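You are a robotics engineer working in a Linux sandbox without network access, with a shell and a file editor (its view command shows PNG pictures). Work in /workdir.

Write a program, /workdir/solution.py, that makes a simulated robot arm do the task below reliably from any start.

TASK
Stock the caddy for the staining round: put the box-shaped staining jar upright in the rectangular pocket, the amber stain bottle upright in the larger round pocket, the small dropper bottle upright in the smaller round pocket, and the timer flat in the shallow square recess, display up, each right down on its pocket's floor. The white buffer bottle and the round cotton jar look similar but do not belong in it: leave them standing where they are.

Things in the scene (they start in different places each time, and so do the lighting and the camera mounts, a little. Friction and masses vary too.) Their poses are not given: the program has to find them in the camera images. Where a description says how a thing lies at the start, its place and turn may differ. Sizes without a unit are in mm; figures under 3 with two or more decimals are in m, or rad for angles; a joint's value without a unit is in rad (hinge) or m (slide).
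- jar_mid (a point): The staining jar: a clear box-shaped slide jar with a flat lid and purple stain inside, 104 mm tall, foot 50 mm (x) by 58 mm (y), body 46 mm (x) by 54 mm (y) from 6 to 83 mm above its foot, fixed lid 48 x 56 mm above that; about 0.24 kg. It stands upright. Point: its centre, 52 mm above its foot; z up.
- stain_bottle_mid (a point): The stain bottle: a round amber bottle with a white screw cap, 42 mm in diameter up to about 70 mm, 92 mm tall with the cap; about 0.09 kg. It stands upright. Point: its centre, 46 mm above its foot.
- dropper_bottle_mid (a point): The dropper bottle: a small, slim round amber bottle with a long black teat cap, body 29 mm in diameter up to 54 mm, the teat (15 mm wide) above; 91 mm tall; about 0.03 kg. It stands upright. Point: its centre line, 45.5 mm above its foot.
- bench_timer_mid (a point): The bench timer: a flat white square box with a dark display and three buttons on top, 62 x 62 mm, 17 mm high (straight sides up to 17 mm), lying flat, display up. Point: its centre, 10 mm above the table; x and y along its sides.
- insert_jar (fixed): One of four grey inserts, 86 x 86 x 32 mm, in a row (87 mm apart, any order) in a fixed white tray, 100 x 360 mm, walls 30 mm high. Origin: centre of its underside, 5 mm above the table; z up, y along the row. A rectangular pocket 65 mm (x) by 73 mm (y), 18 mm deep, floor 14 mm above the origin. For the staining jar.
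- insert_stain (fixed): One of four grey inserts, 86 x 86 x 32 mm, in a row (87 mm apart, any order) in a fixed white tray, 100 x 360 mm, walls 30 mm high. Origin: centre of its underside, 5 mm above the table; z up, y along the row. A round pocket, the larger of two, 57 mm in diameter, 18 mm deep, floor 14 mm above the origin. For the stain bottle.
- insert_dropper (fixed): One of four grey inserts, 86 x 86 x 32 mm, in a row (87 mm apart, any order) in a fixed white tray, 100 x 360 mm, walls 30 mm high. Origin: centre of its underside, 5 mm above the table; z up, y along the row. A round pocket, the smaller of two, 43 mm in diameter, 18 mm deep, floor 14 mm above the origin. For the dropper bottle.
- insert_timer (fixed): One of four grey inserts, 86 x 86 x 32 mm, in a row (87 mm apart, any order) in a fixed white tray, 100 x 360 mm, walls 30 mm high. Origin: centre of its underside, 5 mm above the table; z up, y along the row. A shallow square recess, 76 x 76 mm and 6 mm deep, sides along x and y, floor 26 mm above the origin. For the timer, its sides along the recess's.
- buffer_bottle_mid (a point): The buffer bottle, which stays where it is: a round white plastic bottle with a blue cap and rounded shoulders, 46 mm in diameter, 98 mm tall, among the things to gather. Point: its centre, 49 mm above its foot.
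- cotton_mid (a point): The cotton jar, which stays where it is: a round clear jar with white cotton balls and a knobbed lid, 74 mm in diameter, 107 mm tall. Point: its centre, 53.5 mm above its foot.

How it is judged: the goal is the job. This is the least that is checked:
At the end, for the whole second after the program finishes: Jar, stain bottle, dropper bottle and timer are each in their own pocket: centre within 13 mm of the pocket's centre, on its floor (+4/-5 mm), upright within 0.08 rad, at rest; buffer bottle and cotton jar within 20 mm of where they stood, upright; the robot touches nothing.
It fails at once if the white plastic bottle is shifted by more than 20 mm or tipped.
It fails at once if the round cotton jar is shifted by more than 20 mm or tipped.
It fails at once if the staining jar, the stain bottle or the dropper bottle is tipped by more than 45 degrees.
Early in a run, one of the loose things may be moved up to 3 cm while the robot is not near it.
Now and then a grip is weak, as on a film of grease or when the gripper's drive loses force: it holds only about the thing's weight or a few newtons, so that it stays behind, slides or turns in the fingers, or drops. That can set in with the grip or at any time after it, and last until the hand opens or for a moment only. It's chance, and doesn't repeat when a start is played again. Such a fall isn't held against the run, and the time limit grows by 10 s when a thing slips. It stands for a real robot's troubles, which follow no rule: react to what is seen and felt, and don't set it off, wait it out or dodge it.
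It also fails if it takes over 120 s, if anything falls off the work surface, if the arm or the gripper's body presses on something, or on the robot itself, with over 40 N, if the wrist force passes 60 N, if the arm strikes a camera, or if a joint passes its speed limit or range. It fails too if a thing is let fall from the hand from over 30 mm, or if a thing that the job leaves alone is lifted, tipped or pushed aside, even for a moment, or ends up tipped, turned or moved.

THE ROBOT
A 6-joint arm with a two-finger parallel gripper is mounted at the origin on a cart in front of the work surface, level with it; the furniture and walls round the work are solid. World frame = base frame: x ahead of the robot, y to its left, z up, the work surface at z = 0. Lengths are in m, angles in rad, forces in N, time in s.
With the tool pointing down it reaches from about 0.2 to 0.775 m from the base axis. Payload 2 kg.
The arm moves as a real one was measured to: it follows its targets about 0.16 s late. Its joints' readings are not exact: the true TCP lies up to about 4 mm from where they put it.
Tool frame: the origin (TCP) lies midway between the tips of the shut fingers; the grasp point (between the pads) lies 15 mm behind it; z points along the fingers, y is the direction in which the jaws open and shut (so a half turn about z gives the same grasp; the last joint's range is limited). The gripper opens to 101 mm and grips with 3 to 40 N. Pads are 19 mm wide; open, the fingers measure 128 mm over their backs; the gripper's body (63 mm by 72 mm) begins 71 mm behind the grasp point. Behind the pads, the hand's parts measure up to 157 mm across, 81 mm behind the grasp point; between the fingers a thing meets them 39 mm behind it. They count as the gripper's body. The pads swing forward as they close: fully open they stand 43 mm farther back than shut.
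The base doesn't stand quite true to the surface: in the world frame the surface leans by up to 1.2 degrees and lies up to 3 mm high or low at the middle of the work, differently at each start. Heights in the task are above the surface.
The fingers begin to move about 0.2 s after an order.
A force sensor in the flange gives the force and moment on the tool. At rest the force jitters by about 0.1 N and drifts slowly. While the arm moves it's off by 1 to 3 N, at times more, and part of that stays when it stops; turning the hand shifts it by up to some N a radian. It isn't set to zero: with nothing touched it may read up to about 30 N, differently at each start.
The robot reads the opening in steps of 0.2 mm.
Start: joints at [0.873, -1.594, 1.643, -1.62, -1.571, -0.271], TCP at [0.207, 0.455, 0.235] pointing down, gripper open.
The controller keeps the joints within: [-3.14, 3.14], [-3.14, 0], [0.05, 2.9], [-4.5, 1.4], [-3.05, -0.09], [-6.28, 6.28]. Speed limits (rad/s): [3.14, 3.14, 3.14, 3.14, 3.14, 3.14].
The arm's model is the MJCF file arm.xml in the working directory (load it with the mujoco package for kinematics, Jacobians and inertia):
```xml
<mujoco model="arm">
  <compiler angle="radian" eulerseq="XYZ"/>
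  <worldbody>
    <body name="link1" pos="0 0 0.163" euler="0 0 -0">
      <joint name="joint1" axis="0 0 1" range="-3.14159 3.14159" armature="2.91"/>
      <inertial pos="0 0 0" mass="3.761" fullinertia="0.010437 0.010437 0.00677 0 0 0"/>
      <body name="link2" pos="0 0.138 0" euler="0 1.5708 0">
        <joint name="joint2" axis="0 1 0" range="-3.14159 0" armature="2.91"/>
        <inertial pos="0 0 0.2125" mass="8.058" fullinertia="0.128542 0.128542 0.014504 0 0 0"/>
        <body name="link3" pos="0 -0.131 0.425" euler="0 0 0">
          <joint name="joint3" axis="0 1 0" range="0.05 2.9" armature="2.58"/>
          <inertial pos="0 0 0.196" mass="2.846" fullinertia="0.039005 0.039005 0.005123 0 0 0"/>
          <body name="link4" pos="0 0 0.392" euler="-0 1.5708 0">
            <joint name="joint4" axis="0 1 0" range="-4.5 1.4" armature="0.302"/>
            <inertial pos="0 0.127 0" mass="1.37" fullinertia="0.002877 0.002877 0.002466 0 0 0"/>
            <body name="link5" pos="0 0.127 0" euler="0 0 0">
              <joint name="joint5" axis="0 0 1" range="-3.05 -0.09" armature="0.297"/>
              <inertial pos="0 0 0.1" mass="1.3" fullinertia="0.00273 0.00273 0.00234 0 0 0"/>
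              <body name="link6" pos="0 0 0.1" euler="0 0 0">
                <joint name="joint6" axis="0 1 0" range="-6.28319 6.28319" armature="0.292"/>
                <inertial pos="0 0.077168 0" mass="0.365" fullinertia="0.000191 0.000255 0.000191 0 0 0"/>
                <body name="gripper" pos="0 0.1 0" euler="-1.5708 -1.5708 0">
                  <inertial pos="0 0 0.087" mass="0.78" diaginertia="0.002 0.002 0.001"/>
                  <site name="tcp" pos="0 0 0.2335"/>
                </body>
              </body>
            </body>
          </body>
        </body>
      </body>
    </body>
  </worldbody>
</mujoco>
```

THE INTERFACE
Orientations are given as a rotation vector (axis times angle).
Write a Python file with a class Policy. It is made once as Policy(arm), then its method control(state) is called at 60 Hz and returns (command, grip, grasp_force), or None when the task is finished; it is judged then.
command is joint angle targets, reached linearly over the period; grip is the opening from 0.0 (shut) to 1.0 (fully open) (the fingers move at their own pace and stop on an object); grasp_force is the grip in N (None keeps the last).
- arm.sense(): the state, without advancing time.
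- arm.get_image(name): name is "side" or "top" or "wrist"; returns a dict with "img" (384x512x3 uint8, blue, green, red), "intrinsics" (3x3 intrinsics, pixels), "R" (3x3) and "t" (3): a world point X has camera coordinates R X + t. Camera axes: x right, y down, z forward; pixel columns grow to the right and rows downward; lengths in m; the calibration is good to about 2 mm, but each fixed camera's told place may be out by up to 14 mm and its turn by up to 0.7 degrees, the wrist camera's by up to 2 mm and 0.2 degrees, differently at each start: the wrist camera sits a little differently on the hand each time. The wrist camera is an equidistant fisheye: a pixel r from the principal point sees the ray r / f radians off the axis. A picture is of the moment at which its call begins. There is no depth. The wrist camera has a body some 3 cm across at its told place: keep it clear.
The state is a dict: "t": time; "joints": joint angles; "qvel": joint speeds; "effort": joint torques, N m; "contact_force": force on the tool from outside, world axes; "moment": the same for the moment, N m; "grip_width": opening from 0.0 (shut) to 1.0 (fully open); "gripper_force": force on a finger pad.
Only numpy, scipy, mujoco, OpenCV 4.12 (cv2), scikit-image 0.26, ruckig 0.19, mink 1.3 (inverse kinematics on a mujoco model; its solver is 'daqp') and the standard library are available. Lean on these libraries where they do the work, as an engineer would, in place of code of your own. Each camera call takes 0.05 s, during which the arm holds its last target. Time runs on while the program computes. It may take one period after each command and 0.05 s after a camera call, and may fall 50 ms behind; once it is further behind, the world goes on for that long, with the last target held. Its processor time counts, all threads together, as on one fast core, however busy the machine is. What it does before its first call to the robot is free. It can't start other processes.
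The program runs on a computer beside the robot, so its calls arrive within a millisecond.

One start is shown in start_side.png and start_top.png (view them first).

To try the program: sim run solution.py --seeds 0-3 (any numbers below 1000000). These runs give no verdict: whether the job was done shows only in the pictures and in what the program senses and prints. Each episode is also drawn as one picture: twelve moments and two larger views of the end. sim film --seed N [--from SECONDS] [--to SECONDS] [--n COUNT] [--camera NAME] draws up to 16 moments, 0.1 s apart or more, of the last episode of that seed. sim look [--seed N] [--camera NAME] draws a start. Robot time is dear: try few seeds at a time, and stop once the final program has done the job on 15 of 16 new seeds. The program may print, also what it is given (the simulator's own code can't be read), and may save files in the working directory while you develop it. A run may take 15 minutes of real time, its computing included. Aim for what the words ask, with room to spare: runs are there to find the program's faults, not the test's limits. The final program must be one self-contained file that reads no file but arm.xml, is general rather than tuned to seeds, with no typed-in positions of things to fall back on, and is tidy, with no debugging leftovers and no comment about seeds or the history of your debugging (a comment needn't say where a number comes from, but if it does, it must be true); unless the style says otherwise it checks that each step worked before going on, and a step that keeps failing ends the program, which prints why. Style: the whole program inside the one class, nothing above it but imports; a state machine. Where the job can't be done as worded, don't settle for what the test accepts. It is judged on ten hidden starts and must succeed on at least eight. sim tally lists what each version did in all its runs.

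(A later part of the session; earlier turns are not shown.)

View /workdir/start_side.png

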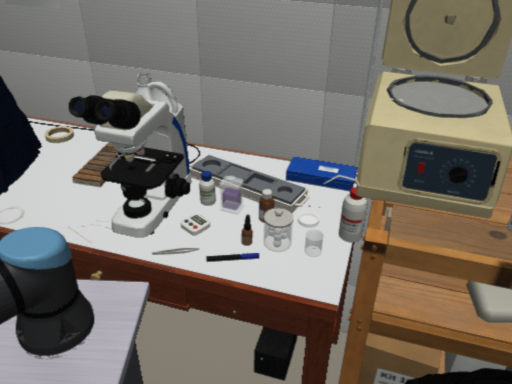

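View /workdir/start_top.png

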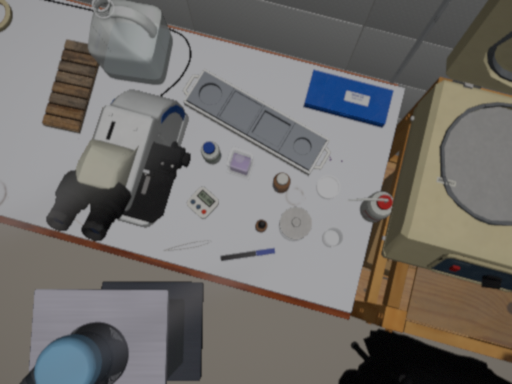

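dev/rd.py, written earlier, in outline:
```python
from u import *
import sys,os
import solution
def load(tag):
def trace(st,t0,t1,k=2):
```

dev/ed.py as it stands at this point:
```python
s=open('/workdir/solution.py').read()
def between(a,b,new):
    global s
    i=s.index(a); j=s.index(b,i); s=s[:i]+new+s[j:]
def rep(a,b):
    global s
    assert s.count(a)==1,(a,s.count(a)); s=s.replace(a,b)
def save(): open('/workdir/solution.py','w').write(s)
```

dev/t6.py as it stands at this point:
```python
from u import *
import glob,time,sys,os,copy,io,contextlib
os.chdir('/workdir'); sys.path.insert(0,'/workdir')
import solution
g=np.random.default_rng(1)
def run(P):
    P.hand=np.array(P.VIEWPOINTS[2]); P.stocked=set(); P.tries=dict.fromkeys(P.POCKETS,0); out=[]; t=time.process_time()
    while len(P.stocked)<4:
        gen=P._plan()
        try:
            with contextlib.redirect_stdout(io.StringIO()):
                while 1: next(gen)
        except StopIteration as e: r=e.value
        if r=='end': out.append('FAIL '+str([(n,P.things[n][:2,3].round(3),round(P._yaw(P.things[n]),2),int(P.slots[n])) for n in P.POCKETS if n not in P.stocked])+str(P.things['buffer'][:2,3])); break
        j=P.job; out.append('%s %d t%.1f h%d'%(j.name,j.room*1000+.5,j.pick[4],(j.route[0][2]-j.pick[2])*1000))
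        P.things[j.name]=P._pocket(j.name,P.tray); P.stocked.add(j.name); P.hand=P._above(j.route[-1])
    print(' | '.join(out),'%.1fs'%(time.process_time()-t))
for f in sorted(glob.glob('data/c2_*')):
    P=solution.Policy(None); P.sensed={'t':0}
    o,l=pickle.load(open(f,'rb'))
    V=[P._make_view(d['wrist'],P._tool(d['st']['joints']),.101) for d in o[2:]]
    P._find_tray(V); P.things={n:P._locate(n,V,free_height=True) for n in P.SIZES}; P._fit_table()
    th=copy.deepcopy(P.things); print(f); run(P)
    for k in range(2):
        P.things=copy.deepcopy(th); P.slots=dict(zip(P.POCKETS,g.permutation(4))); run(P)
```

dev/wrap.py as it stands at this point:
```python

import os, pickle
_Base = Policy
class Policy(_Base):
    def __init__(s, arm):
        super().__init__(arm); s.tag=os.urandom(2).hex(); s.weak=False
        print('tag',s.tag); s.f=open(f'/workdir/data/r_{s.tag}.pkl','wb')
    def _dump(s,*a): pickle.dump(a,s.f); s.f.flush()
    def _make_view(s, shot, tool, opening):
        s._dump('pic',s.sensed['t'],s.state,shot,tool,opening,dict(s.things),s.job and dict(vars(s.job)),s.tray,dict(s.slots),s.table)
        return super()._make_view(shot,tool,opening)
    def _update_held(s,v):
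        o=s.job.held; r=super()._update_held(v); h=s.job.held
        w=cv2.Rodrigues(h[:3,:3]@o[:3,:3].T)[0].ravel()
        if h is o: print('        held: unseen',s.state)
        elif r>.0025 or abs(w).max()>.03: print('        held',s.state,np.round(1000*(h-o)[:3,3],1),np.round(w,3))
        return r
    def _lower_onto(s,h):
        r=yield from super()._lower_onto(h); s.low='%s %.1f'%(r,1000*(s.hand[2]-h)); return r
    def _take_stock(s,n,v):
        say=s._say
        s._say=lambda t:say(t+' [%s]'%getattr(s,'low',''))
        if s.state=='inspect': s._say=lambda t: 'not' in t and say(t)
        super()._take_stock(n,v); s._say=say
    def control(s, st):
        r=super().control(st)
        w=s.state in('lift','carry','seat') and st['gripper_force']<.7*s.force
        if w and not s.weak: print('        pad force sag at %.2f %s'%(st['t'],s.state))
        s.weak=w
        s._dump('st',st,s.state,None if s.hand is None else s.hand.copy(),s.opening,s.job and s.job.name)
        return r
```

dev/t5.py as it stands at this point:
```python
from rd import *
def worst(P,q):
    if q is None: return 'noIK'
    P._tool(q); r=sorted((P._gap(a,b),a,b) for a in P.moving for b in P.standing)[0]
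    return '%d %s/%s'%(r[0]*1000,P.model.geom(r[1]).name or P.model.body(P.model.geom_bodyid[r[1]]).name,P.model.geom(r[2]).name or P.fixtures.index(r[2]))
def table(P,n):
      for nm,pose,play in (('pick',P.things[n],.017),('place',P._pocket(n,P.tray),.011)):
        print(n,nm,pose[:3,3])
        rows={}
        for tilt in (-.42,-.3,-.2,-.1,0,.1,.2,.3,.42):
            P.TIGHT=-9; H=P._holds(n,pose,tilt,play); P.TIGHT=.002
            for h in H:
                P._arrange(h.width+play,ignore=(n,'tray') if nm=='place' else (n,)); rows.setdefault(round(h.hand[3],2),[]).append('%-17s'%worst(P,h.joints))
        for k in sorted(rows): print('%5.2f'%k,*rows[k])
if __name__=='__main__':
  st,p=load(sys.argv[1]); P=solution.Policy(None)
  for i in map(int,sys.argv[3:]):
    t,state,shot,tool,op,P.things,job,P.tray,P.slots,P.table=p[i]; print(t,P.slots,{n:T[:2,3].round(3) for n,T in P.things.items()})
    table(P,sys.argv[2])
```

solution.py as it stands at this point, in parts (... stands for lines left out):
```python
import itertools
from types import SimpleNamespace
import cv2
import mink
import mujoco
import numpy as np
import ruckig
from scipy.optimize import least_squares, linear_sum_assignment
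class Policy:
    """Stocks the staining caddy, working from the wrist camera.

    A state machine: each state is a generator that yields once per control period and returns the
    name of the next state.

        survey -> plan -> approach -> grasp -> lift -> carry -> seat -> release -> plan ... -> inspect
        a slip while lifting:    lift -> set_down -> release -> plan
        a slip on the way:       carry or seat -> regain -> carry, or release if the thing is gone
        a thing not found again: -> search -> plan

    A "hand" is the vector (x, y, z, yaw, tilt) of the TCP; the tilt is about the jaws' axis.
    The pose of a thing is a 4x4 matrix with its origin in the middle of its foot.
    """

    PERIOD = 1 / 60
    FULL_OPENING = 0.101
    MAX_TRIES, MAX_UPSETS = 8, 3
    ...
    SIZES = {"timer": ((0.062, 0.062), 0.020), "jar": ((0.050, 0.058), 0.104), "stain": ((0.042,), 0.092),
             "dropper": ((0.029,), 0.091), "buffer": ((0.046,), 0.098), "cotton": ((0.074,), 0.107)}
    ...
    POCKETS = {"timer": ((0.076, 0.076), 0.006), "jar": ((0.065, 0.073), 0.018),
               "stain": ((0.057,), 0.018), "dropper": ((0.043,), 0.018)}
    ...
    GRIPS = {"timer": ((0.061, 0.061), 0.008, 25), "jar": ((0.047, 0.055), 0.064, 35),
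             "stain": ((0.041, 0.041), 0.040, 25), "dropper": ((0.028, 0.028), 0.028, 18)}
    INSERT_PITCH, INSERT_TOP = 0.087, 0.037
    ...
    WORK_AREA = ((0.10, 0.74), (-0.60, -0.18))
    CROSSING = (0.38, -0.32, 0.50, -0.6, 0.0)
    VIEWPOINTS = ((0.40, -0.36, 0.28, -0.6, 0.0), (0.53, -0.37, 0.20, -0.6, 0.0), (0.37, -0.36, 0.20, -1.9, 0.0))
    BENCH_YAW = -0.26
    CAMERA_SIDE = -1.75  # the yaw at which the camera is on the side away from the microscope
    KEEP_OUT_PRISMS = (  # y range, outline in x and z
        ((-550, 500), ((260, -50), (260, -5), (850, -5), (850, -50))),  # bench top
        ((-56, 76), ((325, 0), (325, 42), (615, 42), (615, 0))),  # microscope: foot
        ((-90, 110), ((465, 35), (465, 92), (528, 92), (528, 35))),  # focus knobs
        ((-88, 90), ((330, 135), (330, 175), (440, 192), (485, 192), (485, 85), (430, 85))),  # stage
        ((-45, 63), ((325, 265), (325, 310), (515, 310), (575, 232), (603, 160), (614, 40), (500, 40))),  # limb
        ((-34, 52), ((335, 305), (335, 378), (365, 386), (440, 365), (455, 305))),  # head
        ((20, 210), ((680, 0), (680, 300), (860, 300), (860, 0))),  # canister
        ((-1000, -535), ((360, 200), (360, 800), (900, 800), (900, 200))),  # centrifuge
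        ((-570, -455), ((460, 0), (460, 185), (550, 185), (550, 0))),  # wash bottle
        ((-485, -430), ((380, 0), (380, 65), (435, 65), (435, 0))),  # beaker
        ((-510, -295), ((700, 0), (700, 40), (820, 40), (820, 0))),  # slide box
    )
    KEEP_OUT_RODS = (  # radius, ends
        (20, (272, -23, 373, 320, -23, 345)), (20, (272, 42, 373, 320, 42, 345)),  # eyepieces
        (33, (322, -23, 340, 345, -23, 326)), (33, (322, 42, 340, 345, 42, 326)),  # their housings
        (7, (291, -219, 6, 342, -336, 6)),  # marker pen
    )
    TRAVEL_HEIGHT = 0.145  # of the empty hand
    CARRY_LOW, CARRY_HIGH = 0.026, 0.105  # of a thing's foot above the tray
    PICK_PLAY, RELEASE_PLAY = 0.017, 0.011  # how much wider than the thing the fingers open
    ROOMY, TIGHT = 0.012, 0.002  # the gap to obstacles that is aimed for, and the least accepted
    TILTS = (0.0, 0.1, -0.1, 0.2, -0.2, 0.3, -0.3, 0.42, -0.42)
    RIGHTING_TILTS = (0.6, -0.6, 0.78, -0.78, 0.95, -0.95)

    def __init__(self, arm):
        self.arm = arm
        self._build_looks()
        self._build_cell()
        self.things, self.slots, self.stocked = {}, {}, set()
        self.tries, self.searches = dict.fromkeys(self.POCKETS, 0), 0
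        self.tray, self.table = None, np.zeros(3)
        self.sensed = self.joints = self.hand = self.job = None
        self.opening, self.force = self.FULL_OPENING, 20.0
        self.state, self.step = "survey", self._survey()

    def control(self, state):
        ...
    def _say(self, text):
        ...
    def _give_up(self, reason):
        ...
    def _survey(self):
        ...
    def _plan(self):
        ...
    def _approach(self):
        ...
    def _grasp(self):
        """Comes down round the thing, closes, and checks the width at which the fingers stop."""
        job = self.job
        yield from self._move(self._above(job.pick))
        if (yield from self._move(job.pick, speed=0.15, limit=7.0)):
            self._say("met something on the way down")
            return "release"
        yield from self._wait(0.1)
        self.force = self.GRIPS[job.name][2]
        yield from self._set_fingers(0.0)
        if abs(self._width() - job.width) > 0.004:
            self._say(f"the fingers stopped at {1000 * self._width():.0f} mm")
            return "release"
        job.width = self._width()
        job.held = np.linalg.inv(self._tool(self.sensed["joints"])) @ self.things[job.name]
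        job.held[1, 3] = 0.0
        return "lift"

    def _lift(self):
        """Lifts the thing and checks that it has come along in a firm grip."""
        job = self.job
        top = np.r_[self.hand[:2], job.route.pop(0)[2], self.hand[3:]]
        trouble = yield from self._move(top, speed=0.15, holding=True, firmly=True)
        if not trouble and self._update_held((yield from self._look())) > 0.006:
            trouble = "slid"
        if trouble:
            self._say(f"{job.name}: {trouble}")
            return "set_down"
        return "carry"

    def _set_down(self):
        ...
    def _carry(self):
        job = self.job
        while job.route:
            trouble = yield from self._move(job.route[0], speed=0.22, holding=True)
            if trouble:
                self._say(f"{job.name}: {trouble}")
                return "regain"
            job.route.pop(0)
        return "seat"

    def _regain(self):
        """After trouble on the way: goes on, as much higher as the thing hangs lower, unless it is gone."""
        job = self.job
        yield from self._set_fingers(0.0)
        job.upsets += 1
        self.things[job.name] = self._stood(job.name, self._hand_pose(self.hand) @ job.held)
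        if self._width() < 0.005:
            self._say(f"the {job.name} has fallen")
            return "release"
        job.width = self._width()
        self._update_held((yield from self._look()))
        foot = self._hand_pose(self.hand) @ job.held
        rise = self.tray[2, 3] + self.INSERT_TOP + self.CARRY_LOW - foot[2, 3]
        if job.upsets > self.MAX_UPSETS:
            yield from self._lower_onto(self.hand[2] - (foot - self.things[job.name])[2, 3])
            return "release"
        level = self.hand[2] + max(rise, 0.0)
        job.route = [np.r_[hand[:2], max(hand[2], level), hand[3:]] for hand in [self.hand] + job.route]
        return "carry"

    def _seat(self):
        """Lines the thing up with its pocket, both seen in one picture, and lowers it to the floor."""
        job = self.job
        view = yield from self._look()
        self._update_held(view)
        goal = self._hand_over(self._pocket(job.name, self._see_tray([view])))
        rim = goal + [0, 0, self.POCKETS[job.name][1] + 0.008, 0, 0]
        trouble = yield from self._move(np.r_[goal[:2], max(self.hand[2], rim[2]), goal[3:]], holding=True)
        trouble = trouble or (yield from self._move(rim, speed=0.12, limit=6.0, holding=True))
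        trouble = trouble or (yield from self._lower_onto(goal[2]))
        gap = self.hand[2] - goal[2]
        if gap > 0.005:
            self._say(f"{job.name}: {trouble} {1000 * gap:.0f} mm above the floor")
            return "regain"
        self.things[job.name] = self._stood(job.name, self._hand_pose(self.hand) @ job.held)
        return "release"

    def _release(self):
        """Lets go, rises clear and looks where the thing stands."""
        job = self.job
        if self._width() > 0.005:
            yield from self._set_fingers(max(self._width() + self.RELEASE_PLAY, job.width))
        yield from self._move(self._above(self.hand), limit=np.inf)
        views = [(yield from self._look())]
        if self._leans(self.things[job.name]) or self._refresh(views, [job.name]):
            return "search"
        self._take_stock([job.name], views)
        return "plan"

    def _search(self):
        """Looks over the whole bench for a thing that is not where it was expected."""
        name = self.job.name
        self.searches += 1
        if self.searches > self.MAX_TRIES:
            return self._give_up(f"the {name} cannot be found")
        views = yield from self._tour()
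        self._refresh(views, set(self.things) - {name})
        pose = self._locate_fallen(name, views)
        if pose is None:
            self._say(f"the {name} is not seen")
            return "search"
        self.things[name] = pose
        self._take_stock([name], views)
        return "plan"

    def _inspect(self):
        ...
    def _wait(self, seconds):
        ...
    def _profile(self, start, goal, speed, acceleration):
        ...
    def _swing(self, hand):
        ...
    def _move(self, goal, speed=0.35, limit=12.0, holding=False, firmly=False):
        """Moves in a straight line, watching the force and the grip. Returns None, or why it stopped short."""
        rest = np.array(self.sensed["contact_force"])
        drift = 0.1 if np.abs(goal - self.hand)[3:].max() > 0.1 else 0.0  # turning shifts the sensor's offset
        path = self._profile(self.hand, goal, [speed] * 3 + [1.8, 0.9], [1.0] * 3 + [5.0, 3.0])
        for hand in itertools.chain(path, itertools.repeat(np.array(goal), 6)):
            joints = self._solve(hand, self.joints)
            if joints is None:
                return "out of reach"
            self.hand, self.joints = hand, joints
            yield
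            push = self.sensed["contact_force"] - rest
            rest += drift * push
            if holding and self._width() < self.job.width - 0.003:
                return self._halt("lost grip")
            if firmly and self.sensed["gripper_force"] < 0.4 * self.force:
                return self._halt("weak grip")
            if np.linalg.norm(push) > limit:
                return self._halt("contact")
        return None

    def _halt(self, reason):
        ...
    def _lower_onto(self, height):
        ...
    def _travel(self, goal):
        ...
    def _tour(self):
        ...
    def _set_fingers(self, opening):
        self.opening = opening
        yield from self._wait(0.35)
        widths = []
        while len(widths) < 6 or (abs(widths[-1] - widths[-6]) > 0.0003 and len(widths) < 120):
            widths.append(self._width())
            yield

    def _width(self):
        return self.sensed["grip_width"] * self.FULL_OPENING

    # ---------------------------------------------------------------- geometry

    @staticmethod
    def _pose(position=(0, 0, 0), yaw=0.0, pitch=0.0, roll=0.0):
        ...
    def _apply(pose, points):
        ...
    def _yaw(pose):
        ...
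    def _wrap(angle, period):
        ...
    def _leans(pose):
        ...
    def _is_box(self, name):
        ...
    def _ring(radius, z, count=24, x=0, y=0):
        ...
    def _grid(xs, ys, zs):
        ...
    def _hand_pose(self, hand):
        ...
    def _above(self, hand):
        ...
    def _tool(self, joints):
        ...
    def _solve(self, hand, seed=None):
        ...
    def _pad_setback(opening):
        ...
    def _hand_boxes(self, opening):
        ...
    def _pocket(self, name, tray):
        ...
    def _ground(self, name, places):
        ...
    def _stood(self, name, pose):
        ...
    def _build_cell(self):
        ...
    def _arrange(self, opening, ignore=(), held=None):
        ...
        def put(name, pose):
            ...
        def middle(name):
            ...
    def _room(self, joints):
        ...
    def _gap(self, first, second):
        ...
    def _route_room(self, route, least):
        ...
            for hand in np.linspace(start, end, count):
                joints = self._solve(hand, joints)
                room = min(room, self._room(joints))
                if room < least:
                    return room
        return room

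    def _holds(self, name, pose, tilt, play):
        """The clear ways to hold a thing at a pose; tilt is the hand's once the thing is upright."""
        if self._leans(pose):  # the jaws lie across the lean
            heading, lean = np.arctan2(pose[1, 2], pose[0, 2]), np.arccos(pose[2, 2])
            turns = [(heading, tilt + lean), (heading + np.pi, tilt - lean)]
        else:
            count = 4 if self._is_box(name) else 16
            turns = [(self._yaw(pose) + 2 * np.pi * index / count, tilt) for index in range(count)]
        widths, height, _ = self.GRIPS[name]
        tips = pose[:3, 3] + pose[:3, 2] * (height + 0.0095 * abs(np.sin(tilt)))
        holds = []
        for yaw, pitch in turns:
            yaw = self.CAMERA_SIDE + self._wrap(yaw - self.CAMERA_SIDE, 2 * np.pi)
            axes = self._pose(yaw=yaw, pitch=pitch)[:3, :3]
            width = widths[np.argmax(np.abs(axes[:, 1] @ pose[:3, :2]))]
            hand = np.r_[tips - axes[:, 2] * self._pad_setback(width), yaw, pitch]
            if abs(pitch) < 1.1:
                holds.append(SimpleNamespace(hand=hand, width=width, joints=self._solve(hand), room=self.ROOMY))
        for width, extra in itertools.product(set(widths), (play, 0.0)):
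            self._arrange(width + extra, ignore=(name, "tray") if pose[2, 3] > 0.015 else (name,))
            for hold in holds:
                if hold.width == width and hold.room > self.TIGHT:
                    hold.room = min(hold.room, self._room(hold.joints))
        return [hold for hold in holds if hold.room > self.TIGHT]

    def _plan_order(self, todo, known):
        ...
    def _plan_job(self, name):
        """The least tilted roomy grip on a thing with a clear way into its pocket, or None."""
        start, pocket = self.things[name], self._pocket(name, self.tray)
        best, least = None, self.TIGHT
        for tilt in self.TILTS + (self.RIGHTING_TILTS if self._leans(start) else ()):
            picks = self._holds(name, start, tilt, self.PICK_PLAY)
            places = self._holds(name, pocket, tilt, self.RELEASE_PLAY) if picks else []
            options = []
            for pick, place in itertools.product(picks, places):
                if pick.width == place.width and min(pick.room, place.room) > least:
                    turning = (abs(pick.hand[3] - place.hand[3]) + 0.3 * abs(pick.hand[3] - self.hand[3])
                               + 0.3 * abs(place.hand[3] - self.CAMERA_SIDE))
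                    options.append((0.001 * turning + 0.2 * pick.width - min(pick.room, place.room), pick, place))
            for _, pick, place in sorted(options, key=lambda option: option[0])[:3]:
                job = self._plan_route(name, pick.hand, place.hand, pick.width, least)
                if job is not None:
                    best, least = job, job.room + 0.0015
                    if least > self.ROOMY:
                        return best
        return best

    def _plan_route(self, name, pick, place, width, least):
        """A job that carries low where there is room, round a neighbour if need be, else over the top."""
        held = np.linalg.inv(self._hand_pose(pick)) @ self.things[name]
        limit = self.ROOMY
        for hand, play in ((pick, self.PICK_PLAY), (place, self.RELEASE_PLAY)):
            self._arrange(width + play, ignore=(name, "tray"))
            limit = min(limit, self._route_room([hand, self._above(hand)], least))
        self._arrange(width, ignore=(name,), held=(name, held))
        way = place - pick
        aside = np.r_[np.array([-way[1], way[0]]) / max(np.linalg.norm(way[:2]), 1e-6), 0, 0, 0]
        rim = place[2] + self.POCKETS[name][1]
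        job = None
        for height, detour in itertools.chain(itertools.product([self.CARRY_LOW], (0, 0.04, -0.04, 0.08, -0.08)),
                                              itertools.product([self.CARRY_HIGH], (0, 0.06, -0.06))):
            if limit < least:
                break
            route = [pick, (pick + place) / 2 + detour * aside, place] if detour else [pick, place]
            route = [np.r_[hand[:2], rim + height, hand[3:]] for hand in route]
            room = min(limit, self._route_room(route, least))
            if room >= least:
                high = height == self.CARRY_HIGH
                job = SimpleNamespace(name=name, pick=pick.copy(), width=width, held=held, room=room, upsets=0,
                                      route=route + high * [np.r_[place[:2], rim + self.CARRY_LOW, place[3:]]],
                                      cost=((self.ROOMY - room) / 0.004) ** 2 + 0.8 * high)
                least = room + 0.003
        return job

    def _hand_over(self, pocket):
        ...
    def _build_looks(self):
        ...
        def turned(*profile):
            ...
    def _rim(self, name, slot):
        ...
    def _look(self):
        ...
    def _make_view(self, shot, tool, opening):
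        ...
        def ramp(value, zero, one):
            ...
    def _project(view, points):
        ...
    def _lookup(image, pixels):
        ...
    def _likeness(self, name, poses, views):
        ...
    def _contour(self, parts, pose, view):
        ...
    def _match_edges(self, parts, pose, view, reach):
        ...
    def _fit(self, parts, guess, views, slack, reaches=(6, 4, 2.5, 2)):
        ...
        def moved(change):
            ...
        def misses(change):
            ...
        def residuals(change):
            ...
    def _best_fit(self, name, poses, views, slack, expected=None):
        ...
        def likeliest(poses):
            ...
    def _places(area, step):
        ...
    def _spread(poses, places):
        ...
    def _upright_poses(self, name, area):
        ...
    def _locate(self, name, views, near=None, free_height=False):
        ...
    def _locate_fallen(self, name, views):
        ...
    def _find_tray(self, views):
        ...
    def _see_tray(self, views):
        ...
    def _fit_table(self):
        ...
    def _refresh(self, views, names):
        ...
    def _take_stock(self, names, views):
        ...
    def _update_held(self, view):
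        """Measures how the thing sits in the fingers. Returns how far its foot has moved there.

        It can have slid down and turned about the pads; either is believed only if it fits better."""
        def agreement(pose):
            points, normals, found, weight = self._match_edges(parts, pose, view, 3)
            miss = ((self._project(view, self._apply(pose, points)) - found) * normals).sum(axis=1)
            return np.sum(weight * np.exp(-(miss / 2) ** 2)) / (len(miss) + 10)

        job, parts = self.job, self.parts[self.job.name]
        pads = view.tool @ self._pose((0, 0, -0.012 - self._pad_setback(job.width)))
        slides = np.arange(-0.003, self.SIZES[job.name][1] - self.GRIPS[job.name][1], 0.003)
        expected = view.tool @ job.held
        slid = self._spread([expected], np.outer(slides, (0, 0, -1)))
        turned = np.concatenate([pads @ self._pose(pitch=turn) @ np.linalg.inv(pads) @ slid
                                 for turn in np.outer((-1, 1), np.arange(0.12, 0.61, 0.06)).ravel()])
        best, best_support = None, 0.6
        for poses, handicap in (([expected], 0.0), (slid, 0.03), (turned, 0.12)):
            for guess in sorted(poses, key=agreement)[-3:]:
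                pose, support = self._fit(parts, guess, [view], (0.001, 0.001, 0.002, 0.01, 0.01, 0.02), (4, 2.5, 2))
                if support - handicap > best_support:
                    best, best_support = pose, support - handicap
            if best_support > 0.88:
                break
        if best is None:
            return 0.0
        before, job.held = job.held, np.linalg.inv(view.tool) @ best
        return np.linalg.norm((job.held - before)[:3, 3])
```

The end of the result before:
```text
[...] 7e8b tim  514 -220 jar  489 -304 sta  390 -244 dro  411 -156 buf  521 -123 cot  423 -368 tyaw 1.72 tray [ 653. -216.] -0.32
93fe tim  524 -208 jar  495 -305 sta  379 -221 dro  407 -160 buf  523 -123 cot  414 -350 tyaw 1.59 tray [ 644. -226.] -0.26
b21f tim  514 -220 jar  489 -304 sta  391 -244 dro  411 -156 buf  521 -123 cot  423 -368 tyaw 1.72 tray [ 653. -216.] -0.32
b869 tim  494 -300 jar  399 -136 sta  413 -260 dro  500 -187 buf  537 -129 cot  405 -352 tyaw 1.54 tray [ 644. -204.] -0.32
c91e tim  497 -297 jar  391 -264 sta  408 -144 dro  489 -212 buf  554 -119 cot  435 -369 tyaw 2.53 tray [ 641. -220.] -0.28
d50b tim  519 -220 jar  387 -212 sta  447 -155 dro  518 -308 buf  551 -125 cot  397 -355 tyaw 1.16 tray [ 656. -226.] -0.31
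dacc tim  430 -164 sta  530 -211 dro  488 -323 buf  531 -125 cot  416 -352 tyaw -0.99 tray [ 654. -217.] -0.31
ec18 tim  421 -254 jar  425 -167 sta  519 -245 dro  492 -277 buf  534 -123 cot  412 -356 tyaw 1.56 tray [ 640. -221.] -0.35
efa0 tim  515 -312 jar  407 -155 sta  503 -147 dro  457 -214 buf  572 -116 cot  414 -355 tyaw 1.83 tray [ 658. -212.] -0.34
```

```bash
cd /workdir/dev; export OMP_NUM_THREADS=1; cat > t12.py <<'E'
from rd import *
P=solution.Policy(None); ims=[]
for tag,idx in (('0139',(0,20,15,19)),('6c1b',(0,3,4,5))):
  st,p=load(tag); table=p[-1][9]
  B=P._pose((0,0,table[0]),pitch=-table[1],roll=table[2])@P._pose(yaw=P.BENCH_YAW)
  for i in idx:
    t,state,shot,tool,op=p[i][:5]; v=P._make_view(shot,tool,op); k=5
    im=cv2.resize(np.uint8(255*(shot['img']/255.)**.55),None,fx=k,fy=k,interpolation=cv2.INTER_CUBIC)
    a=np.linspace(0,6.283,40)
    for r,y,c in ((28,-50,(0,255,0)),(28,-68,(0,255,0)),(19,-68,(0,0,255)),(19,-90,(0,0,255))):
        px=(P._project(v,P._apply(B,np.c_[496+r*np.cos(a),y+0*a,63+r*np.sin(a)]/1000))+.5)*k
        cv2.polylines(im,[np.int32(px)],True,c,1)
    c=np.int32(P._project(v,P._apply(B,np.array([[.496,-.07,.063]])))[0]*k)
    im=cv2.copyMakeBorder(im,900,900,900,900,0); c=np.clip(c+900,220,3000); ims.append(cv2.resize(im[c[1]-220:c[1]+220,c[0]-220:c[0]+220],(400,400)))
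cv2.imwrite('/workdir/pics/m.png',np.vstack([np.hstack(ims[:4]),np.hstack(ims[4:])]))
E
python t12.py
```

View /workdir/pics/m.png

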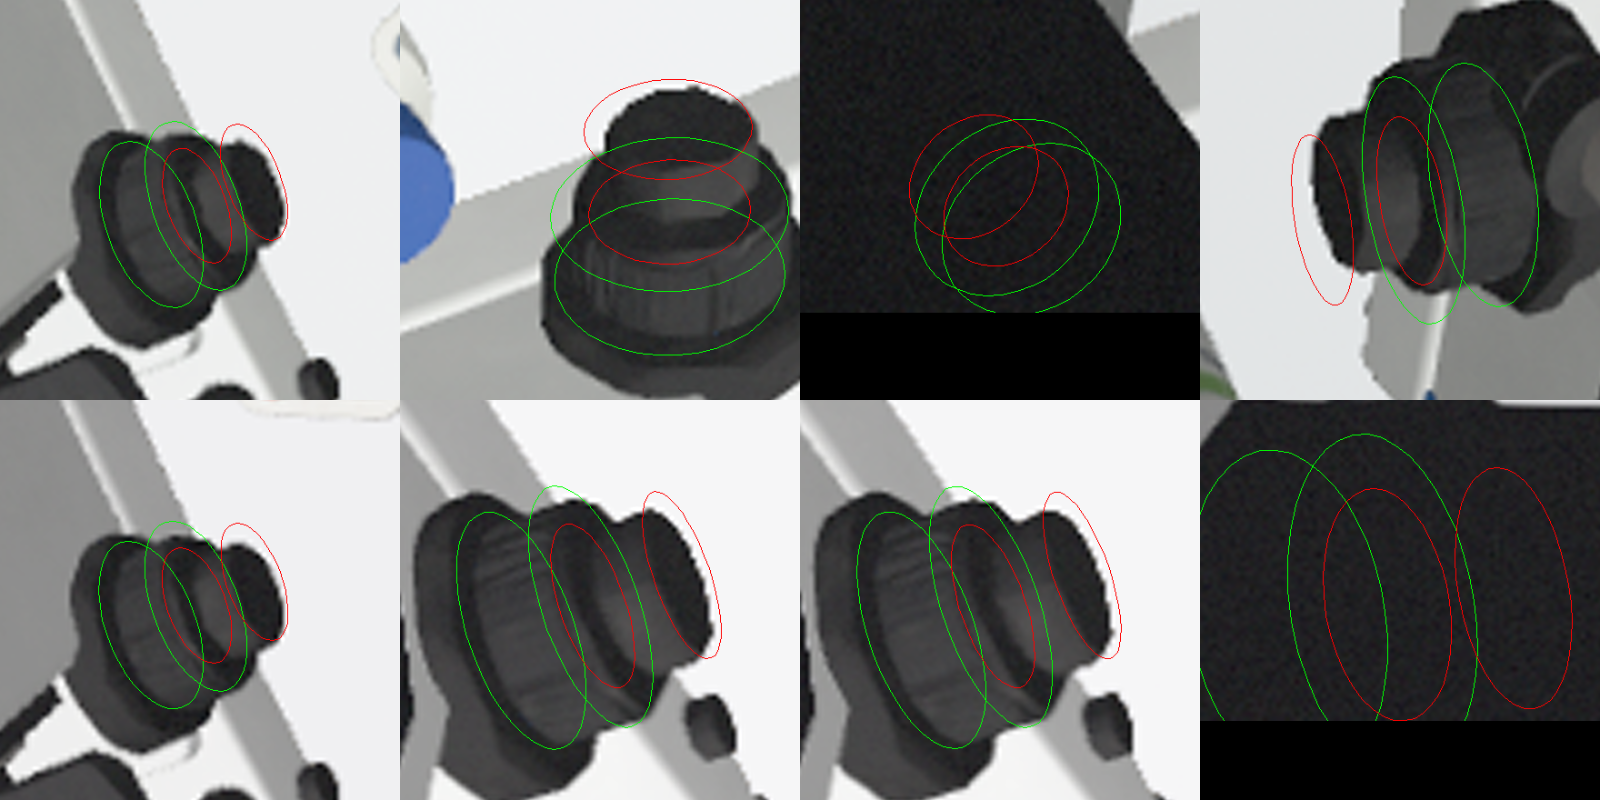

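```bash
cd /workdir/dev; export OMP_NUM_THREADS=1; cp ../solution.py v9.py; cat > e1.py <<'E'
from ed import *
import ed
rep("""        ((-90, 110), ((465, 35), (465, 92), (528, 92), (528, 35))),  # focus knobs
""","""        ((-70, 90), ((468, 35), (468, 75), (484, 91), (508, 91), (524, 75), (524, 35))),  # coarse focus knobs
        ((-90, 110), ((477, 44), (477, 71), (488, 82), (504, 82), (515, 71), (515, 44))),  # fine focus knobs
""")
rep("""    RIGHTING_TILTS =""","""    TIMER_SHIFTS = (0.0, 0.011, -0.011)  # of the pads along its sides
    RIGHTING_TILTS =""")
rep('''    def _holds(self, name, pose, tilt, play):
        """The clear ways to hold a thing at a pose; tilt is the hand's once the thing is upright."""''',
'''    def _holds(self, name, pose, tilt, shift, play):
        """The clear ways to hold a thing at a pose, off centre by shift; tilt is the hand's once it is upright."""''')
rep("hand = np.r_[tips - axes[:, 2] * self._pad_setback(width), yaw, pitch]",
    "along = np.array([np.cos(yaw), np.sin(yaw), 0])\n            hand = np.r_[tips + shift * along - axes[:, 2] * self._pad_setback(width), yaw, pitch]")
rep("""        for tilt in self.TILTS + (self.RIGHTING_TILTS if self._leans(start) else ()):
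            picks = self._holds(name, start, tilt, self.PICK_PLAY)
            places = self._holds(name, pocket, tilt, self.RELEASE_PLAY) if picks else []
""","""        tilts = self.TILTS + (self.RIGHTING_TILTS if self._leans(start) else ())
        for shift, tilt in itertools.product(self.TIMER_SHIFTS if name == "timer" else [0.0], tilts):
            picks = self._holds(name, start, tilt, shift, self.PICK_PLAY)
            places = self._holds(name, pocket, tilt, shift, self.RELEASE_PLAY) if picks else []
""")
rep("""        a slip on the way:       carry or seat -> regain -> carry, or release if the thing is gone
        a thing not found again: -> search -> plan
""","""        a slip on the way:       carry or seat -> regain -> carry, if the thing still hangs in the fingers
        a failed grip or a fall: grasp or regain -> abandon -> search -> plan
        a thing not found again: approach, release or inspect -> search -> plan
""")
rep('''            self._say("met something on the way down")
            return "release"''','''            self._say("met something on the way down")
            return "abandon"''')
rep('''mm")
            return "release"
        job.width''','''mm")
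            return "abandon"
        job.width''')
rep('''        if not trouble and self._update_held((yield from self._look())) > 0.006:
            trouble = "slid"
''','''        if not trouble:
            before = job.held
            self._update_held((yield from self._look()))
            trouble = "slid" if np.linalg.norm((job.held - before)[:3, 3]) > 0.006 else None
''')
between('    def _regain(self):','    def _seat(self):','''    def _regain(self):
        """After trouble on the way: goes on, as much higher as the thing hangs lower, if it is still held."""
        job = self.job
        yield from self._set_fingers(0.0)
        job.upsets += 1
        self.things[job.name] = self._stood(job.name, self._hand_pose(self.hand) @ job.held)
        regripped = self._width() < job.width - 0.003
        pressing = (self.sensed["contact_force"] - self.rest_force)[2] > 6.0
        if self._width() < 0.005 or (regripped and pressing):
            self._say(f"the {job.name} has fallen")
            return "abandon"
        job.width = self._width()
        seen = self._update_held((yield from self._look()))
        foot = self._hand_pose(self.hand) @ job.held
        height = (foot - self._stood(job.name, foot))[2, 3]
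        if job.upsets > self.MAX_UPSETS or (regripped and (not seen or height < 0.006)):
            self._say(f"putting the {job.name} down")
            if height > 0.002:
                yield from self._lower_onto(self.hand[2] - height)
            return "abandon"
        level = self.hand[2] + max(self.tray[2, 3] + self.INSERT_TOP + self.CARRY_LOW - foot[2, 3], 0.0)
        job.route = [np.r_[hand[:2], max(hand[2], level), hand[3:]] for hand in [self.hand] + job.route]
        return "carry"

''')
between('    def _release(self):','    def _search(self):','''    def _release(self):
        """Lets go and looks where the thing stands."""
        name = self.job.name
        yield from self._let_go()
        views = [(yield from self._look())]
        if self._leans(self.things[name]) or self._refresh(views, [name]):
            return "search"
        self._take_stock([name], views)
        return "plan"

    def _abandon(self):
        """Lets go of a thing whose pose is in doubt."""
        yield from self._let_go()
        return "search"

''')
rep('''    def _width(self):''','''    def _let_go(self):
        """Opens the fingers, unless they are empty, and rises clear."""
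        if self._width() > 0.005:
            yield from self._set_fingers(max(self._width(), self.job.full_width) + self.RELEASE_PLAY)
        yield from self._move(self._above(self.hand), limit=np.inf)

    def _width(self):''')
rep("pick=pick.copy(), width=width, held=held, room=room, upsets=0,\n                                      route=route + high * [np.r_[place[:2], rim + self.CARRY_LOW, place[3:]]],\n                                      cost=((self.ROOMY - room) / 0.004) ** 2 + 0.8 * high)",
    "pick=pick.copy(), route=route, width=width, full_width=width,\n                                      held=held, room=room, cost=cost, upsets=0)")
rep("""                high = height == self.CARRY_HIGH
""","""                cost = ((self.ROOMY - room) / 0.004) ** 2
                if height == self.CARRY_HIGH:
                    route.append(np.r_[place[:2], rim + self.CARRY_LOW, place[3:]])
                    cost += 0.8
""")
rep("""        rest = np.array(self.sensed["contact_force"])
""","""        self.rest_force = np.array(self.sensed["contact_force"])
""")
rep("""- rest
            rest += drift""","""- self.rest_force
            self.rest_force += drift""")
rep("self.sensed = self.joints = self.hand = self.job = None","self.sensed = self.joints = self.hand = self.rest_force = self.job = None")
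rep("speed=0.22, holding","speed=0.16, holding")
rep("Returns how far its foot has moved there.","Returns whether it was seen there.")
between("        if best is None:\n            return 0.0","        return np.linalg.norm((job.held - before)","""        if best is not None:
            job.held = np.linalg.inv(view.tool) @ best
""")
rep("        return np.linalg.norm((job.held - before)[:3, 3])\n","        return best is not None\n")
save()
E
python e1.py; sed -i 's/elif r>.0025 or/elif np.linalg.norm((h-o)[:3,3])>.0025 or/' wrap.py; sed -i 's/P._holds(n,pose,tilt,play)/P._holds(n,pose,tilt,0,play)/' t5.py
cat > t13.py <<'E'
from rd import *
import glob,time,copy,io,contextlib,multiprocessing as mp
def run(P):
    P.hand=np.array(P.VIEWPOINTS[2]); P.stocked=set(); P.tries=dict.fromkeys(P.POCKETS,0); out=[]; t=time.process_time(); m=1
    while len(P.stocked)<4:
        gen=P._plan()
        try:
            with contextlib.redirect_stdout(io.StringIO()):
                while 1: next(gen)
        except StopIteration as e: r=e.value
        if r=='end': m=-1; out.append('FAIL '+str([n for n in P.POCKETS if n not in P.stocked])); break
        j=P.job; m=min(m,j.room); out.append('%s %d t%.1f h%d'%(j.name,j.room*1000+.5,j.pick[4],(j.route[0][2]-j.pick[2])*1000))
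        P.things[j.name]=P._pocket(j.name,P.tray); P.stocked.add(j.name); P.hand=P._above(j.route[-1])
    return m,time.process_time()-t,' | '.join(out)
S=[]
for f in sorted(glob.glob('/workdir/data/r_*')):
    x=[q for q in load(f[-8:-4])[1] if q[5] and len(q[5])==6]
    if x: S.append((f[-8:-4],x[0][5],x[0][7],x[0][8],x[0][9]))
def scene(k):
    g=np.random.default_rng(k); P=solution.Policy(None); P.sensed={'t':0}
    tag,th,P.tray,P.slots,P.table=copy.deepcopy(S[k%len(S)]); P.things=th
    P.slots=dict(zip(P.POCKETS,g.permutation(4)))
    for _ in range(100):
        n=g.choice(list(P.POCKETS)+['timer']); a=g.uniform(0,6.28); T=th[n].copy(); old=th[n]
        T[:2,3]+=g.uniform(.015,.03)*np.array([np.cos(a),np.sin(a)]); T=P._stood(n,T@P._pose(yaw=g.uniform(-.3,.3))); th[n]=T
        P._arrange(.1); P._tool(np.zeros(6)); i=P.model.geom(n).id
        if min(P._gap(i,b) for b in P.standing[1:] if b!=i)>.008: break
        th[n]=old
    return P,tag,n
def one(k):
    P,tag,n=scene(k); return (k,tag,n)+run(P)
if __name__=='__main__':
  with mp.Pool(os.cpu_count()) as pool: R=pool.map(one,range(int(sys.argv[1])),1)
  for r in R:
    if r[3]<.0035: print(r[:3],'%.1fs'%r[4],r[5])
  m=np.array([r[3] for r in R]); print(len(R),'fail',(m<0).sum(),'<4',(m<.004).sum(),'<7',(m<.007).sum(),'time',np.percentile([r[4] for r in R],[50,90,100]))
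E
nproc; python t13.py 220
```

```text
1
(4, '1d2d', np.str_('timer')) 2.8s dropper 12 t0.1 h63 | stain 12 t0.1 h63 | jar 12 t0.1 h63 | FAIL ['timer']
(60, '6c1b', np.str_('timer')) 1.6s dropper 12 t0.1 h62 | jar 12 t0.0 h60 | stain 12 t0.0 h61 | FAIL ['timer']
(72, '0139', np.str_('timer')) 2.5s stain 11 t0.0 h62 | dropper 12 t0.1 h61 | jar 12 t0.0 h139 | FAIL ['timer']
(100, '1d2d', np.str_('timer')) 2.4s stain 12 t0.0 h64 | dropper 11 t0.1 h63 | jar 12 t0.0 h64 | FAIL ['timer']
(102, '2589', np.str_('timer')) 2.9s jar 12 t0.0 h64 | stain 12 t0.1 h64 | dropper 12 t0.1 h64 | FAIL ['timer']
(120, '0139', np.str_('timer')) 1.5s stain 12 t0.1 h63 | dropper 12 t0.0 h59 | jar 12 t0.0 h62 | FAIL ['timer']
(126, '2589', np.str_('timer')) 2.9s jar 12 t0.0 h64 | stain 12 t0.1 h64 | dropper 12 t0.1 h65 | FAIL ['timer']
(198, '2589', np.str_('timer')) 2.5s jar 12 t0.0 h63 | stain 12 t0.0 h65 | dropper 11 t0.1 h64 | FAIL ['timer']
220 fail 8 <4 9 <7 23 time [0.7717 2.8803 3.9787]
```

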